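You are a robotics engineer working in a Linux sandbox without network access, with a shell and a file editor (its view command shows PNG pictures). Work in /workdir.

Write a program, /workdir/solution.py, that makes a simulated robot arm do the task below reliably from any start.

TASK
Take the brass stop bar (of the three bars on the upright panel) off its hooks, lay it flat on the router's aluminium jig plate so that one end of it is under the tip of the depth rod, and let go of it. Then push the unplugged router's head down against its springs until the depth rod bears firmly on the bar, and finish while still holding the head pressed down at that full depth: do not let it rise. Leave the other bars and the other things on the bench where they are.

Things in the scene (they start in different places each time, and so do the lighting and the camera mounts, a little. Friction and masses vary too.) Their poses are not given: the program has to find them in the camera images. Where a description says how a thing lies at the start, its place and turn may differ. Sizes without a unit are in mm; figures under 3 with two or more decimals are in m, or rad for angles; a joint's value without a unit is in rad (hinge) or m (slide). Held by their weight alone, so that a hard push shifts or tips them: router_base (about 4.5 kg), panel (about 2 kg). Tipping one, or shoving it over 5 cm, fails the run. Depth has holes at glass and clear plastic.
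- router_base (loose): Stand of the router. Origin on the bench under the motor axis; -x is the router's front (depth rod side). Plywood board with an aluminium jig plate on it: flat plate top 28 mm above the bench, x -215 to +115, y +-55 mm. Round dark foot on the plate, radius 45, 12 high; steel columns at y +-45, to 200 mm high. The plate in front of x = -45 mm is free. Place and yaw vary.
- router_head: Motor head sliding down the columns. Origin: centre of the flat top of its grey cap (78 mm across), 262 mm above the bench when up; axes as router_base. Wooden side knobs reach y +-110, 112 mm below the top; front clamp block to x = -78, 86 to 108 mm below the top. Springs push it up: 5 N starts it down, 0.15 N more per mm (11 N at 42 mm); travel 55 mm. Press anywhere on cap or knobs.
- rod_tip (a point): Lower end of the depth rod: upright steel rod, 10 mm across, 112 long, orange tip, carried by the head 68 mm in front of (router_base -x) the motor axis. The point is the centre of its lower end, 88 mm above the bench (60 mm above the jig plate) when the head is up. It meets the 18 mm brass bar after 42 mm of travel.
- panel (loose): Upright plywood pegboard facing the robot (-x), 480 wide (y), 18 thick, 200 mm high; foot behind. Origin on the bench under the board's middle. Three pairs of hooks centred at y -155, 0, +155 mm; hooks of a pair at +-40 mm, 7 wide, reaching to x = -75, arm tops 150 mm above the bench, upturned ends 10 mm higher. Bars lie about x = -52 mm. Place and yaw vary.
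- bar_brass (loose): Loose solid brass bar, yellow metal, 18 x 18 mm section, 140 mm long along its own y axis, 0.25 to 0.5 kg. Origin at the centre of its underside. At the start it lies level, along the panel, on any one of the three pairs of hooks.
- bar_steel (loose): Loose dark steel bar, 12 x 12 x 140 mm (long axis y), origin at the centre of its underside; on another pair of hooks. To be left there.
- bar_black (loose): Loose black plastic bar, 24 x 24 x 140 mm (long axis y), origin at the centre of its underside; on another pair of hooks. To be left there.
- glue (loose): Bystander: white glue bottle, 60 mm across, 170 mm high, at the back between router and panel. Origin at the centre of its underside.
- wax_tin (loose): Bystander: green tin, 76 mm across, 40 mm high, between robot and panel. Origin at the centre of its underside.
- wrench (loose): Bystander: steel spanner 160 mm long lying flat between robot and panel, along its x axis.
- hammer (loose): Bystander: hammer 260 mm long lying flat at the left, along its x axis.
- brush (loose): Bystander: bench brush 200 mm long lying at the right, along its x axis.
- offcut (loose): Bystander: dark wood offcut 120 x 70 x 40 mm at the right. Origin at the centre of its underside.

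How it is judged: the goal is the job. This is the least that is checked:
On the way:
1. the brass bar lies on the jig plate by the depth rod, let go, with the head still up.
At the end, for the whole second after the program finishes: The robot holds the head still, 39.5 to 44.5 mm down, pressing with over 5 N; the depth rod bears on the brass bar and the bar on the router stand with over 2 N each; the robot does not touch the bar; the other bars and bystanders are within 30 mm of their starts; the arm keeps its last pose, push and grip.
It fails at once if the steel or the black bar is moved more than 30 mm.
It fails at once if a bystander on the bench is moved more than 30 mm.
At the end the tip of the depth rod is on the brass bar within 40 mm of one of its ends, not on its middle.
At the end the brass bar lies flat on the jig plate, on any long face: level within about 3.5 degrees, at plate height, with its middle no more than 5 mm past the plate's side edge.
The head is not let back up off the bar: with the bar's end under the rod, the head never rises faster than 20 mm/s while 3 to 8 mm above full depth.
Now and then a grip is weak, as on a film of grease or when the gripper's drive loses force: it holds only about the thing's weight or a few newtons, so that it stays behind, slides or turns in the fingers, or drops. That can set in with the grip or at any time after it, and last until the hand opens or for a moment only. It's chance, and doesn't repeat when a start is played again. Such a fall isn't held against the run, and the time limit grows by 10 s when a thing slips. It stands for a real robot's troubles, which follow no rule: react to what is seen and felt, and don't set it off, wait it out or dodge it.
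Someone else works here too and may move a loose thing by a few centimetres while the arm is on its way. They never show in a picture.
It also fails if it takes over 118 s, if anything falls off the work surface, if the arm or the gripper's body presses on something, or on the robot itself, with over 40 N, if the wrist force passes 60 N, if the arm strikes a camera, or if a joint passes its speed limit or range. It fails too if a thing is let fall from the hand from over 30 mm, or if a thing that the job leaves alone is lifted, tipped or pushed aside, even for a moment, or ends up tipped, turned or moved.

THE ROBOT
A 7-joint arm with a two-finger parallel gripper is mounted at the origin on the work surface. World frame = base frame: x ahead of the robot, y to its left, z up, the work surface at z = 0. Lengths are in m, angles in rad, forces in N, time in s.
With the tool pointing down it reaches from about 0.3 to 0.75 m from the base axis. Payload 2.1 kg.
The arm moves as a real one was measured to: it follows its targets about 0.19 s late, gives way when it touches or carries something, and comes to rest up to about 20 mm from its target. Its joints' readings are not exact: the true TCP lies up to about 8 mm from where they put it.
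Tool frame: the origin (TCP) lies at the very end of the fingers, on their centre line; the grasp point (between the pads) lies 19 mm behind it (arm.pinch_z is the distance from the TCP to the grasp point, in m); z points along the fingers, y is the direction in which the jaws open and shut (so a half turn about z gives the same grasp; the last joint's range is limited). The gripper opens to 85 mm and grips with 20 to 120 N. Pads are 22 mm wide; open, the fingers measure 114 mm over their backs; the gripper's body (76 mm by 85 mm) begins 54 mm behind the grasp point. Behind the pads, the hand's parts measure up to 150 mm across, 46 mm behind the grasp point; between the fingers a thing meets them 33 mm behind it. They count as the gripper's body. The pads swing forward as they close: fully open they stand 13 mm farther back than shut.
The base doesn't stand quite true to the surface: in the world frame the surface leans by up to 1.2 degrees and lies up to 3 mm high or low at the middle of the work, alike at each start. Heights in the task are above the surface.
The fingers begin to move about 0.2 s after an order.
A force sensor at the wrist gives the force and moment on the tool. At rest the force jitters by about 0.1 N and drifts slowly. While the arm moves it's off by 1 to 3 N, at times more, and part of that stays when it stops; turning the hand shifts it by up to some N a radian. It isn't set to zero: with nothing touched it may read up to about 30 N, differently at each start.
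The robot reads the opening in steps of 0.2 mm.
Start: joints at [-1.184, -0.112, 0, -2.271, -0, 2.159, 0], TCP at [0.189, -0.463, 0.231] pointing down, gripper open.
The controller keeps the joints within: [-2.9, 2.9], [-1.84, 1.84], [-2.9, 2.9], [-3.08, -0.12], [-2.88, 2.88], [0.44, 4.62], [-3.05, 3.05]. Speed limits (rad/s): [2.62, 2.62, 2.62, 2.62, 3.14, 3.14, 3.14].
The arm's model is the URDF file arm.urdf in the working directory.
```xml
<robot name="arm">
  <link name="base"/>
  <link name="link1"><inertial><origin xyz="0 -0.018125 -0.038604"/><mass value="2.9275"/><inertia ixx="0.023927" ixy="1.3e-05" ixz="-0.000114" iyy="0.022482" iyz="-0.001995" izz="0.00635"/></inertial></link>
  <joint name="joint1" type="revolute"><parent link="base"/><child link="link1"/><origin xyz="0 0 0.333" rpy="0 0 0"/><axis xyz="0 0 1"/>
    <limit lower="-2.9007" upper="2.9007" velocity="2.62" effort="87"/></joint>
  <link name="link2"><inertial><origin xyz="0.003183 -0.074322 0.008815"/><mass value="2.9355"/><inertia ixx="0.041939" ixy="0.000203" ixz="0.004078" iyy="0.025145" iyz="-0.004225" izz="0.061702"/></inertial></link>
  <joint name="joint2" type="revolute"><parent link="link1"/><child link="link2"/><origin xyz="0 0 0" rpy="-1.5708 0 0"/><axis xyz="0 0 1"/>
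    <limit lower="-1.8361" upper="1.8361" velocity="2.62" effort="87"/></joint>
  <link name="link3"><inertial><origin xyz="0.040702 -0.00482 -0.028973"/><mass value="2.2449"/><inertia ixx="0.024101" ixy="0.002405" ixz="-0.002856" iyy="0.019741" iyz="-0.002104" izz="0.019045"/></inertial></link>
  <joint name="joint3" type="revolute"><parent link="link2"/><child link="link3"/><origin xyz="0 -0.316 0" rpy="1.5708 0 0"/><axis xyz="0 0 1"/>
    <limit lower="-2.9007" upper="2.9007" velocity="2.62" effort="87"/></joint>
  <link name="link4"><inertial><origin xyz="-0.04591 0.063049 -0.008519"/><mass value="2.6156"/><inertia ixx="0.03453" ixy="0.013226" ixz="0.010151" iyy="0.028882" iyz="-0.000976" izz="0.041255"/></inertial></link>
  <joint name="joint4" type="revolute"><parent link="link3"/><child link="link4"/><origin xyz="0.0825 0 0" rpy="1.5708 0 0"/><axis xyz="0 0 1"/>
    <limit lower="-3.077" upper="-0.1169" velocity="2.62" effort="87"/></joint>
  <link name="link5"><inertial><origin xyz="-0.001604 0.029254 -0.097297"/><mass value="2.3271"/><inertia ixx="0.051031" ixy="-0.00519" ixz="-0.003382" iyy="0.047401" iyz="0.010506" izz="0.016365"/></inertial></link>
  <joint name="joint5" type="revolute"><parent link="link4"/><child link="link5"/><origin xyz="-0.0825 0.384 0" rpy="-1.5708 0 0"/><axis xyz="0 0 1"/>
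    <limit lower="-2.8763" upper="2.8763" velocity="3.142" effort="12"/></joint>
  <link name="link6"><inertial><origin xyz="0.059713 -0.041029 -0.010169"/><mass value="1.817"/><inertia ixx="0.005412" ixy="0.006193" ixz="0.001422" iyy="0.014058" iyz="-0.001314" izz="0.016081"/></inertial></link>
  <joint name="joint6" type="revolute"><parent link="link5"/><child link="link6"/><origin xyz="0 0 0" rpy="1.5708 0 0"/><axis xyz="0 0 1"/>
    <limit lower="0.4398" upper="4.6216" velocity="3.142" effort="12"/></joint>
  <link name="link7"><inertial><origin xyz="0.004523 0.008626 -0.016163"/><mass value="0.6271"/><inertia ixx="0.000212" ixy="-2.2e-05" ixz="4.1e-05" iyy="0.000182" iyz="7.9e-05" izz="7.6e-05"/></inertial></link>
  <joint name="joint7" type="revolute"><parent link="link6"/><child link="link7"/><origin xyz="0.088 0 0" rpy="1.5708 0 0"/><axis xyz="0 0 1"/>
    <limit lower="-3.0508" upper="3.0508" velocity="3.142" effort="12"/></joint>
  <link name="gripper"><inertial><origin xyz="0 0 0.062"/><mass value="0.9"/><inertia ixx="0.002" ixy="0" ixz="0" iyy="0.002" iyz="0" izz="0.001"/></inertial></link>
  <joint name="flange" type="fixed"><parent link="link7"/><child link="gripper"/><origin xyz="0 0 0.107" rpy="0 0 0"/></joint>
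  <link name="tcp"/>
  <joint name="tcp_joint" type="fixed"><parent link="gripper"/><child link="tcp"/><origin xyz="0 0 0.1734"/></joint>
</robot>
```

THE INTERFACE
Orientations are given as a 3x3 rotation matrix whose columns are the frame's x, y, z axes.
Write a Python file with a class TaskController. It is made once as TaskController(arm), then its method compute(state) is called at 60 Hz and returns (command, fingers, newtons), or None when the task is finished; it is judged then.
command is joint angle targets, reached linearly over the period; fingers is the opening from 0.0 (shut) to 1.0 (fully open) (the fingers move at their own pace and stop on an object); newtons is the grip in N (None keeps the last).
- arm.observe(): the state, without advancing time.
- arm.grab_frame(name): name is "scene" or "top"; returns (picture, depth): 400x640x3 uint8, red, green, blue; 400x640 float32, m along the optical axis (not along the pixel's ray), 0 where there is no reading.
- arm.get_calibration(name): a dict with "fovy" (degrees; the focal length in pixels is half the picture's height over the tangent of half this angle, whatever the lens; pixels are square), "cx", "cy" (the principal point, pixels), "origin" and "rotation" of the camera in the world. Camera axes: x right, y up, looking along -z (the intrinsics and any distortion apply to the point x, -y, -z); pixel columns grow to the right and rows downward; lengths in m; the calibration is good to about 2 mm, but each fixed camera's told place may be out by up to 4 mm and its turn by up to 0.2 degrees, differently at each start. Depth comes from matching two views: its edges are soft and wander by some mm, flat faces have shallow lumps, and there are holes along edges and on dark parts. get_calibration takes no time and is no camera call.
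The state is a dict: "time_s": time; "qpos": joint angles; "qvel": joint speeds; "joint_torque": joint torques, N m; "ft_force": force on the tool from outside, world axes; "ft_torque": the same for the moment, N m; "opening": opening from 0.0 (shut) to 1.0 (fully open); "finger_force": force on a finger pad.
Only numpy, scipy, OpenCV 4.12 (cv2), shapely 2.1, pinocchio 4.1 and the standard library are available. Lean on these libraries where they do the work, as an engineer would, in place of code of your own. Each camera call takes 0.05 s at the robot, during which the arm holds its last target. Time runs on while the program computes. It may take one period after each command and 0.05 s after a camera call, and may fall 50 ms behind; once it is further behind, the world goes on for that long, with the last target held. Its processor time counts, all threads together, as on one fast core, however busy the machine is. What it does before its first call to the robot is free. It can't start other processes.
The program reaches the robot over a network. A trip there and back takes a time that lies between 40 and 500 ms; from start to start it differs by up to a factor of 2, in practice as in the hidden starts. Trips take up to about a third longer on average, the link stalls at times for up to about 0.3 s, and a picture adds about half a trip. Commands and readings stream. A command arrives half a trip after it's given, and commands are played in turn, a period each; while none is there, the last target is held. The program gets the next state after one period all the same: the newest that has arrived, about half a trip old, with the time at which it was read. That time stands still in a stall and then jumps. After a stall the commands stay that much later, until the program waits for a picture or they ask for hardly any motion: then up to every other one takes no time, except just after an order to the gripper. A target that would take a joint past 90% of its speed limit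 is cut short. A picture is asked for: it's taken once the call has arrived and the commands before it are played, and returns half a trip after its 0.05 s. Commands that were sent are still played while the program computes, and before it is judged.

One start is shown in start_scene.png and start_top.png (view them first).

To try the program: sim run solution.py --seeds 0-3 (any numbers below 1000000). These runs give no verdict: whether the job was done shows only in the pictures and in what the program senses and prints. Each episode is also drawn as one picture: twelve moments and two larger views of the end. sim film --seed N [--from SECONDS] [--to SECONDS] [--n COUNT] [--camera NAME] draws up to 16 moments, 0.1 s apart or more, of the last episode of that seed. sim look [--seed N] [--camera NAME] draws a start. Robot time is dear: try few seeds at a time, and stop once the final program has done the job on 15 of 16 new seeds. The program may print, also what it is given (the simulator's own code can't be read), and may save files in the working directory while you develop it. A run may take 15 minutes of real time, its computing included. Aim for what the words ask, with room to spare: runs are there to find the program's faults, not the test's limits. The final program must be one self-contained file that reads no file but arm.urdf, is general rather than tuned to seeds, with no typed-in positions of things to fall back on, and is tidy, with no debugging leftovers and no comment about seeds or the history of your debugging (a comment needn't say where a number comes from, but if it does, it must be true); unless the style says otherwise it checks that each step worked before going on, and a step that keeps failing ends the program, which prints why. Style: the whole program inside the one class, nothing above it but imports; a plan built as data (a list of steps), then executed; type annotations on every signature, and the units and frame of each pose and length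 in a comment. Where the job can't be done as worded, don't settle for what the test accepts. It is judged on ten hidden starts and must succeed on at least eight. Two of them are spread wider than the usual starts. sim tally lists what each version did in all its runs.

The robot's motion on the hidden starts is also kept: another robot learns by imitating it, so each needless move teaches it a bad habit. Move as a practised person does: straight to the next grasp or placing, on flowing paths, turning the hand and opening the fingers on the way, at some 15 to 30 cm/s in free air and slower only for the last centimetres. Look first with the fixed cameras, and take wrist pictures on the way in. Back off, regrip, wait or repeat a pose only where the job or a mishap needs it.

View /workdir/start_scene.png

View /workdir/start_top.png

```bash
cd /workdir; ls -la; sim --help; sim run --help; sim look --help; sim film --help; nproc; python3 -V
```

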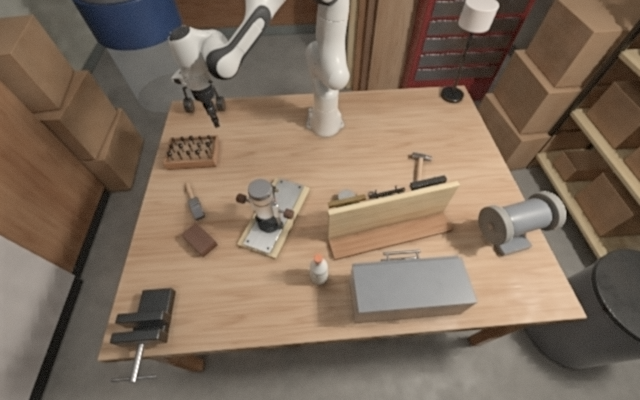

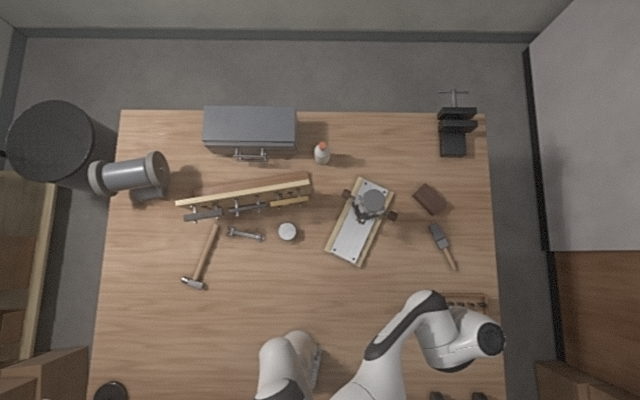

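```text
total 688
drwxr-xr-x  3 agent agent   4096 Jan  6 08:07 .
drwxr-xr-x 23 root  root    4096 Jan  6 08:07 ..
-rw-r--r--  1 agent agent   3548 Jan  1  1970 arm.urdf
drwxr-xr-x  2 agent agent   4096 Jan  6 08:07 pics
-rw-r--r--  1 agent agent 337717 Jan  1  1970 start_scene.png
-rw-r--r--  1 agent agent 345222 Jan  1  1970 start_top.png
usage: sim [-h] {run,look,film,tally} ...

positional arguments:
  {run,look,film,tally}

options:
  -h, --help            show this help message and exit
usage: sim run [-h] [--seeds SEEDS] [--film] program

positional arguments:
  program

options:
  -h, --help     show this help message and exit
  --seeds SEEDS
  --film
usage: sim look [-h] [--seed SEED] [--camera CAMERA]

options:
  -h, --help       show this help message and exit
  --seed SEED
  --camera CAMERA
usage: sim film [-h] [--seed SEED] [--from START] [--to STOP] [--n N]
                [--camera CAMERA]

options:
  -h, --help       show this help message and exit
  --seed SEED
  --from START
  --to STOP
  --n N
  --camera CAMERA
4
Python 3.13.15
```

```bash
cd /workdir; mkdir -p data; cat > grab.py <<'E'
import numpy as np, pickle, time, os
class TaskController:
    def __init__(s, arm):
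        s.arm=arm; d={}
        st=arm.observe(); d['st']=st
        print(st, [a for a in dir(arm) if not a.startswith('_')], arm.pinch_z)
        for n in ('top','scene'):
            d[n+'_cal']=arm.get_calibration(n)
            d[n]=[]
            for k in range(3):
                d[n].append(arm.grab_frame(n)); print(arm.observe()['time_s'])
            print(d[n+'_cal'])
        k=0
        while os.path.exists(f'data/s{k}.pkl'): k+=1
        pickle.dump(d,open(f'data/s{k}.pkl','wb')); print('saved',k)
    def compute(s, st): return None
E
sim run grab.py --seeds 0-0; ls -la data pics; cat arm.urdf | tail -8
```

```text
seed 0: ran (5.58 s)
  peaks (forces smoothed over 0.04 s; joint_speed as a share of its limit): {'wrist_N': 0.05, 'joint_speed': 0.0}
  printed:
    {'time_s': 0.0, 'qpos': array([-1.18400264e+00, -1.06592111e-01,  4.68550623e-06, -2.27057174e+00,
           -3.24399416e-08,  2.15907124e+00,  4.63149422e-06]), 'qvel': array([-0.00075045,  0.00023737, -0.00059107,  0.00035427,  0.00030706,
            0.00110618,  0.00022439]), 'joint_torque': array([ 1.37849353e-01, -2.73480988e+01,  5.74872568e-02,  2.33346306e+01,
            6.67913282e-01,  2.52072104e+00, -2.64375724e-02]), 'ft_force': array([  8.70969889,  17.02234567, -28.53043647]), 'ft_torque': array([ 0.51921344, -0.02797983,  0.14040021]), 'finger_force': 0.0, 'opening': 0.9992622950819672} ['IKError', 'get_calibration', 'grab_frame', 'observe', 'pinch_z'] 0.0187
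    0.5
    1.2417
    1.9
    {'fovy': 64.53998806535671, 'cx': 322.083445971096, 'cy': 200.55347321357883, 'origin': array([ 0.39110268, -0.08797408,  1.29321532]), 'rotation': array([[-0.00588754,  0.98560402, -0.16896759],
           [-0.99997471, -0.006477  , -0.0029376 ],
           [-0.00398971,  0.16894602,  0.98561723]])}
    2.625
    3.325
    4.0333
    {'fovy': 65.29257232388406, 'cx': 323.3020696583473, 'cy': 201.80742309043475, 'origin': array([ 1.14589285, -0.10042281,  1.08783558]), 'rotation': array([[ 0.03900799, -0.84925861,  0.52653413],
           [ 0.99919132,  0.02800949, -0.0288474 ],
           [ 0.00975095,  0.52723361,  0.84966443]])}
    saved 0
1 run
data:
total 10512
drwxr-xr-x 2 agent agent     4096 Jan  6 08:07 .
drwxr-xr-x 4 agent agent     4096 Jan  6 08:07 ..
-rw-r--r-- 1 agent agent 10753725 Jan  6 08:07 s0.pkl

pics:
total 8
drwxr-xr-x 2 agent agent 4096 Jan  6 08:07 .
drwxr-xr-x 4 agent agent 4096 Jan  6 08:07 ..
  <link name="link7"><inertial><origin xyz="0.004523 0.008626 -0.016163"/><mass value="0.6271"/><inertia ixx="0.000212" ixy="-2.2e-05" ixz="4.1e-05" iyy="0.000182" iyz="7.9e-05" izz="7.6e-05"/></inertial></link>
  <joint name="joint7" type="revolute"><parent link="link6"/><child link="link7"/><origin xyz="0.088 0 0" rpy="1.5708 0 0"/><axis xyz="0 0 1"/>
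    <limit lower="-3.0508" upper="3.0508" velocity="3.142" effort="12"/></joint>
  <link name="gripper"><inertial><origin xyz="0 0 0.062"/><mass value="0.9"/><inertia ixx="0.002" ixy="0" ixz="0" iyy="0.002" iyz="0" izz="0.001"/></inertial></link>
  <joint name="flange" type="fixed"><parent link="link7"/><child link="gripper"/><origin xyz="0 0 0.107" rpy="0 0 0"/></joint>
  <link name="tcp"/>
  <joint name="tcp_joint" type="fixed"><parent link="gripper"/><child link="tcp"/><origin xyz="0 0 0.1734"/></joint>
</robot>
```

```bash
cd /workdir; sed -i 's/range(3)/range(2)/; /print(st,/d; /print(d\[n/d' grab.py; for i in 1 2 3 4 5 6 7; do sim run grab.py --seeds $i-$i | tr '\n' ' '; echo; done
cat > common.py <<'E'
import numpy as np, pickle, cv2
def load(k): return pickle.load(open(f'data/s{k}.pkl','rb'))
def cloud(cal,depth):
    f=200/np.tan(np.radians(cal['fovy'])/2)
    v,u=np.mgrid[:400,:640]
    p=np.stack([(u-cal['cx'])/f*depth,-(v-cal['cy'])/f*depth,-depth],-1)
    return p@cal['rotation'].T+cal['origin']
E
python3 - <<'E'
from common import *
d=load(0)
print(d['top_cal'].keys())
rows=[]
for n in('top','scene'):
    im,dp=d[n][0]; P=cloud(d[n+'_cal'],dp)
    z=cv2.applyColorMap(np.clip((P[...,2]+.02)/.3*255,0,255).astype('u1'),cv2.COLORMAP_TURBO); z[dp==0]=0
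    sl=(slice(130,300),slice(160,460))
    rows.append(np.hstack([cv2.resize(a[sl],None,fx=3,fy=3,interpolation=cv2.INTER_NEAREST) for a in(im[...,::-1],z)]))
cv2.imwrite('v.png',np.vstack(rows))
E
```

View /workdir/v.png

```text
seed 1: ran (2.91 s)   peaks (forces smoothed over 0.04 s; joint_speed as a share of its limit): {'wrist_N': 0.05, 'joint_speed': 0.0}   printed:     0.275     0.675     1.0917     1.4667     saved 1 1 run 
seed 2: ran (2.81 s)   peaks (forces smoothed over 0.04 s; joint_speed as a share of its limit): {'wrist_N': 0.05, 'joint_speed': 0.0}   printed:     0.2583     0.625     1.0333     1.4     saved 2 1 run 
seed 3: ran (2.96 s)   peaks (forces smoothed over 0.04 s; joint_speed as a share of its limit): {'wrist_N': 0.05, 'joint_speed': 0.0}   printed:     0.2833     0.7083     1.1167     1.525     saved 3 1 run 
seed 4: ran (4.08 s)   peaks (forces smoothed over 0.04 s; joint_speed as a share of its limit): {'wrist_N': 0.05, 'joint_speed': 0.0}   printed:     0.475     1.1667     1.925     2.575     saved 4 1 run 
seed 5: ran (3.75 s)   peaks (forces smoothed over 0.04 s; joint_speed as a share of its limit): {'wrist_N': 0.05, 'joint_speed': 0.0}   printed:     0.4083     1.0083     1.6167     2.25     saved 5 1 run 
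seed 6: ran (3.87 s)   peaks (forces smoothed over 0.04 s; joint_speed as a share of its limit): {'wrist_N': 0.05, 'joint_speed': 0.0}   printed:     0.45     0.95     1.7333     2.375     saved 6 1 run 
seed 7: ran (3.58 s)   peaks (forces smoothed over 0.04 s; joint_speed as a share of its limit): {'wrist_N': 0.05, 'joint_speed': 0.0}   printed:     0.3583     0.9083     1.5833     2.125     saved 7 1 run 
dict_keys(['fovy', 'cx', 'cy', 'origin', 'rotation'])
```

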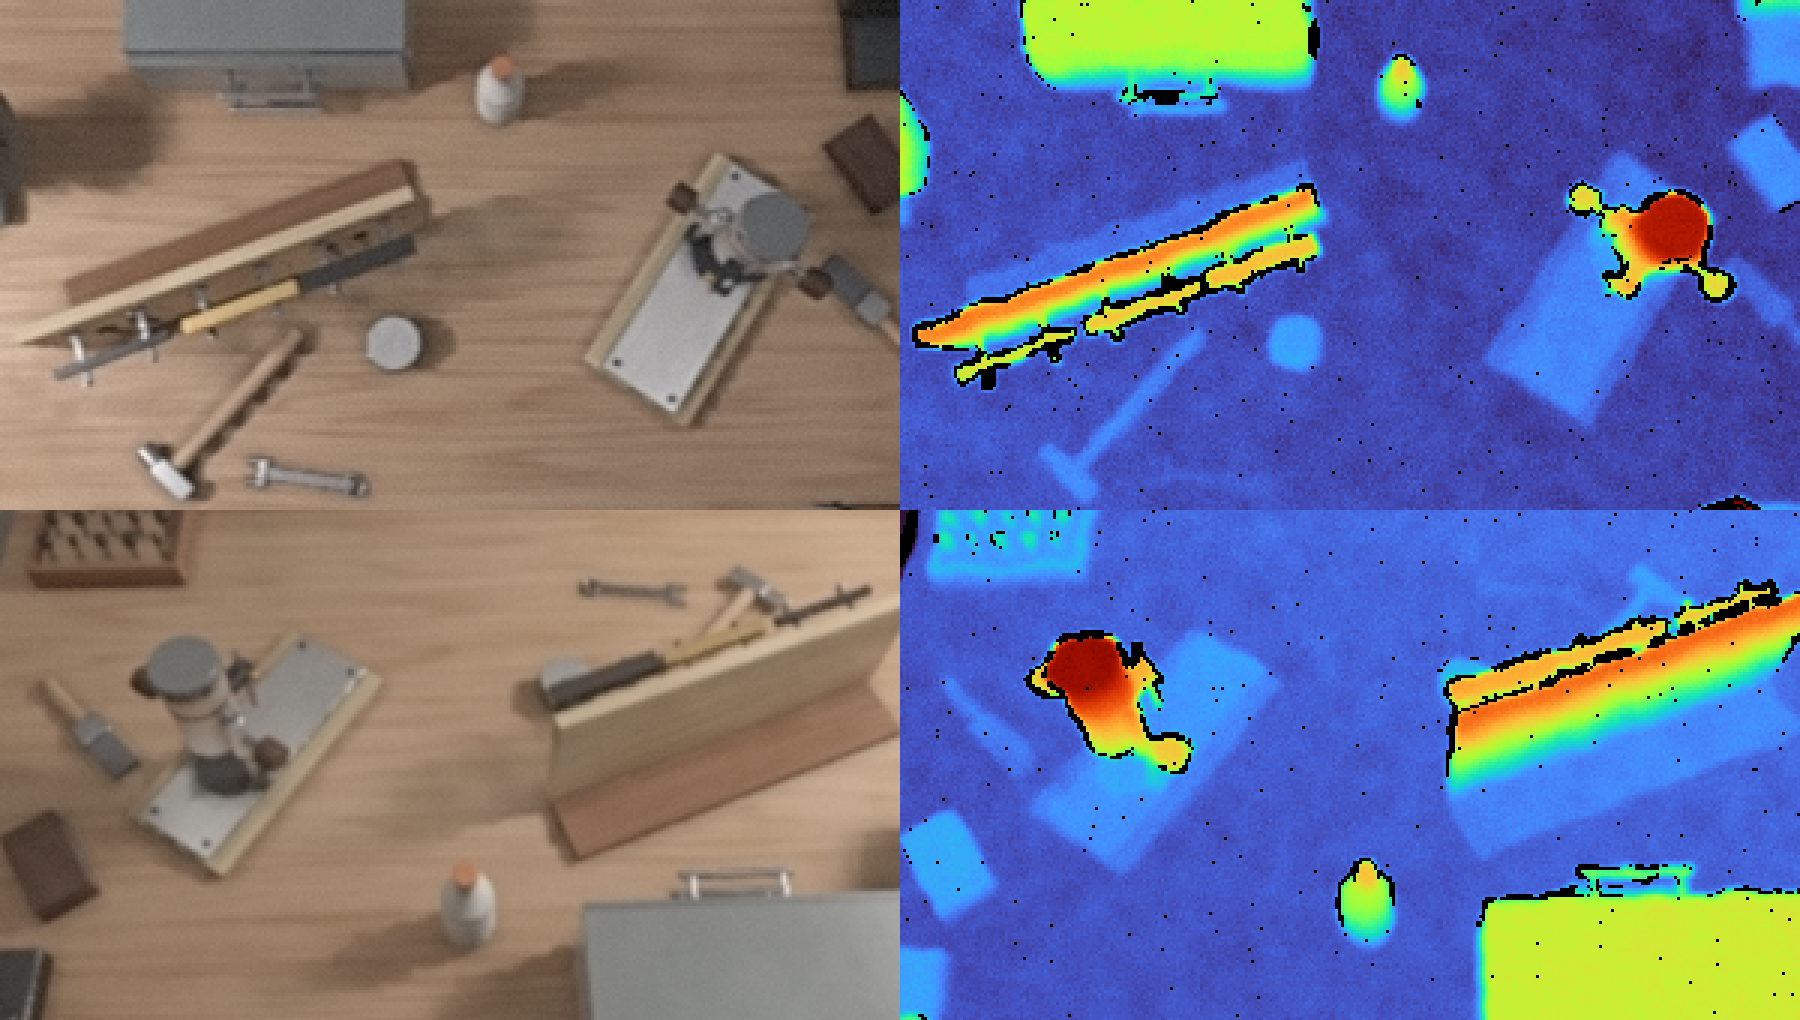

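```bash
cd /workdir; python3 - <<'E'
from common import *
for n in ('top','scene'):
  ims=[]
  for k in range(8):
    d=load(k); im,dp=d[n][0]
    print(n,k,d[n+'_cal']['origin'].round(3),round(d[n+'_cal']['fovy'],1), d[n+'_cal']['rotation'][:,2].round(2))
    ims.append(cv2.resize(im[110:330,140:500,::-1],None,fx=1.7,fy=1.7,interpolation=cv2.INTER_CUBIC))
  ims.append(ims[0]*0)
  cv2.imwrite(f'v_{n}.png',np.vstack([np.hstack(ims[i:i+3]) for i in(0,3,6)]))
E
sim look --seed 0 --camera foo; sim look --seed 0
```

View /workdir/v_top.png

View /workdir/v_scene.png

```text
top 0 [ 0.391 -0.088  1.293] 64.5 [-0.17 -0.    0.99]
top 1 [ 0.376 -0.078  1.316] 64.5 [-0.18 -0.01  0.98]
top 2 [ 0.386 -0.06   1.319] 64.5 [-0.17  0.02  0.98]
top 3 [ 0.399 -0.077  1.32 ] 64.5 [-0.14 -0.02  0.99]
top 4 [ 0.377 -0.091  1.32 ] 64.5 [-0.18 -0.02  0.98]
top 5 [ 0.385 -0.066  1.307] 64.5 [-0.16  0.01  0.99]
top 6 [ 0.413 -0.092  1.308] 64.5 [-0.15 -0.01  0.99]
top 7 [ 0.373 -0.087  1.3  ] 64.5 [-0.18 -0.02  0.98]
scene 0 [ 1.146 -0.1    1.088] 65.3 [ 0.53 -0.03  0.85]
scene 1 [ 1.148 -0.122  1.051] 65.3 [ 0.54 -0.06  0.84]
scene 2 [ 1.166 -0.096  1.075] 65.3 [ 0.53 -0.01  0.85]
scene 3 [ 1.164 -0.112  1.076] 65.3 [ 0.53 -0.03  0.85]
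scene 4 [ 1.162 -0.086  1.075] 65.3 [ 0.55 -0.03  0.83]
scene 5 [ 1.151 -0.114  1.074] 65.3 [ 0.53 -0.03  0.85]
scene 6 [ 1.147 -0.108  1.081] 65.3 [ 0.53 -0.04  0.85]
scene 7 [ 1.14  -0.119  1.05 ] 65.3 [ 0.53 -0.03  0.85]
picture: /workdir/pics/look_2.png
refused: cameras: scene, top
```

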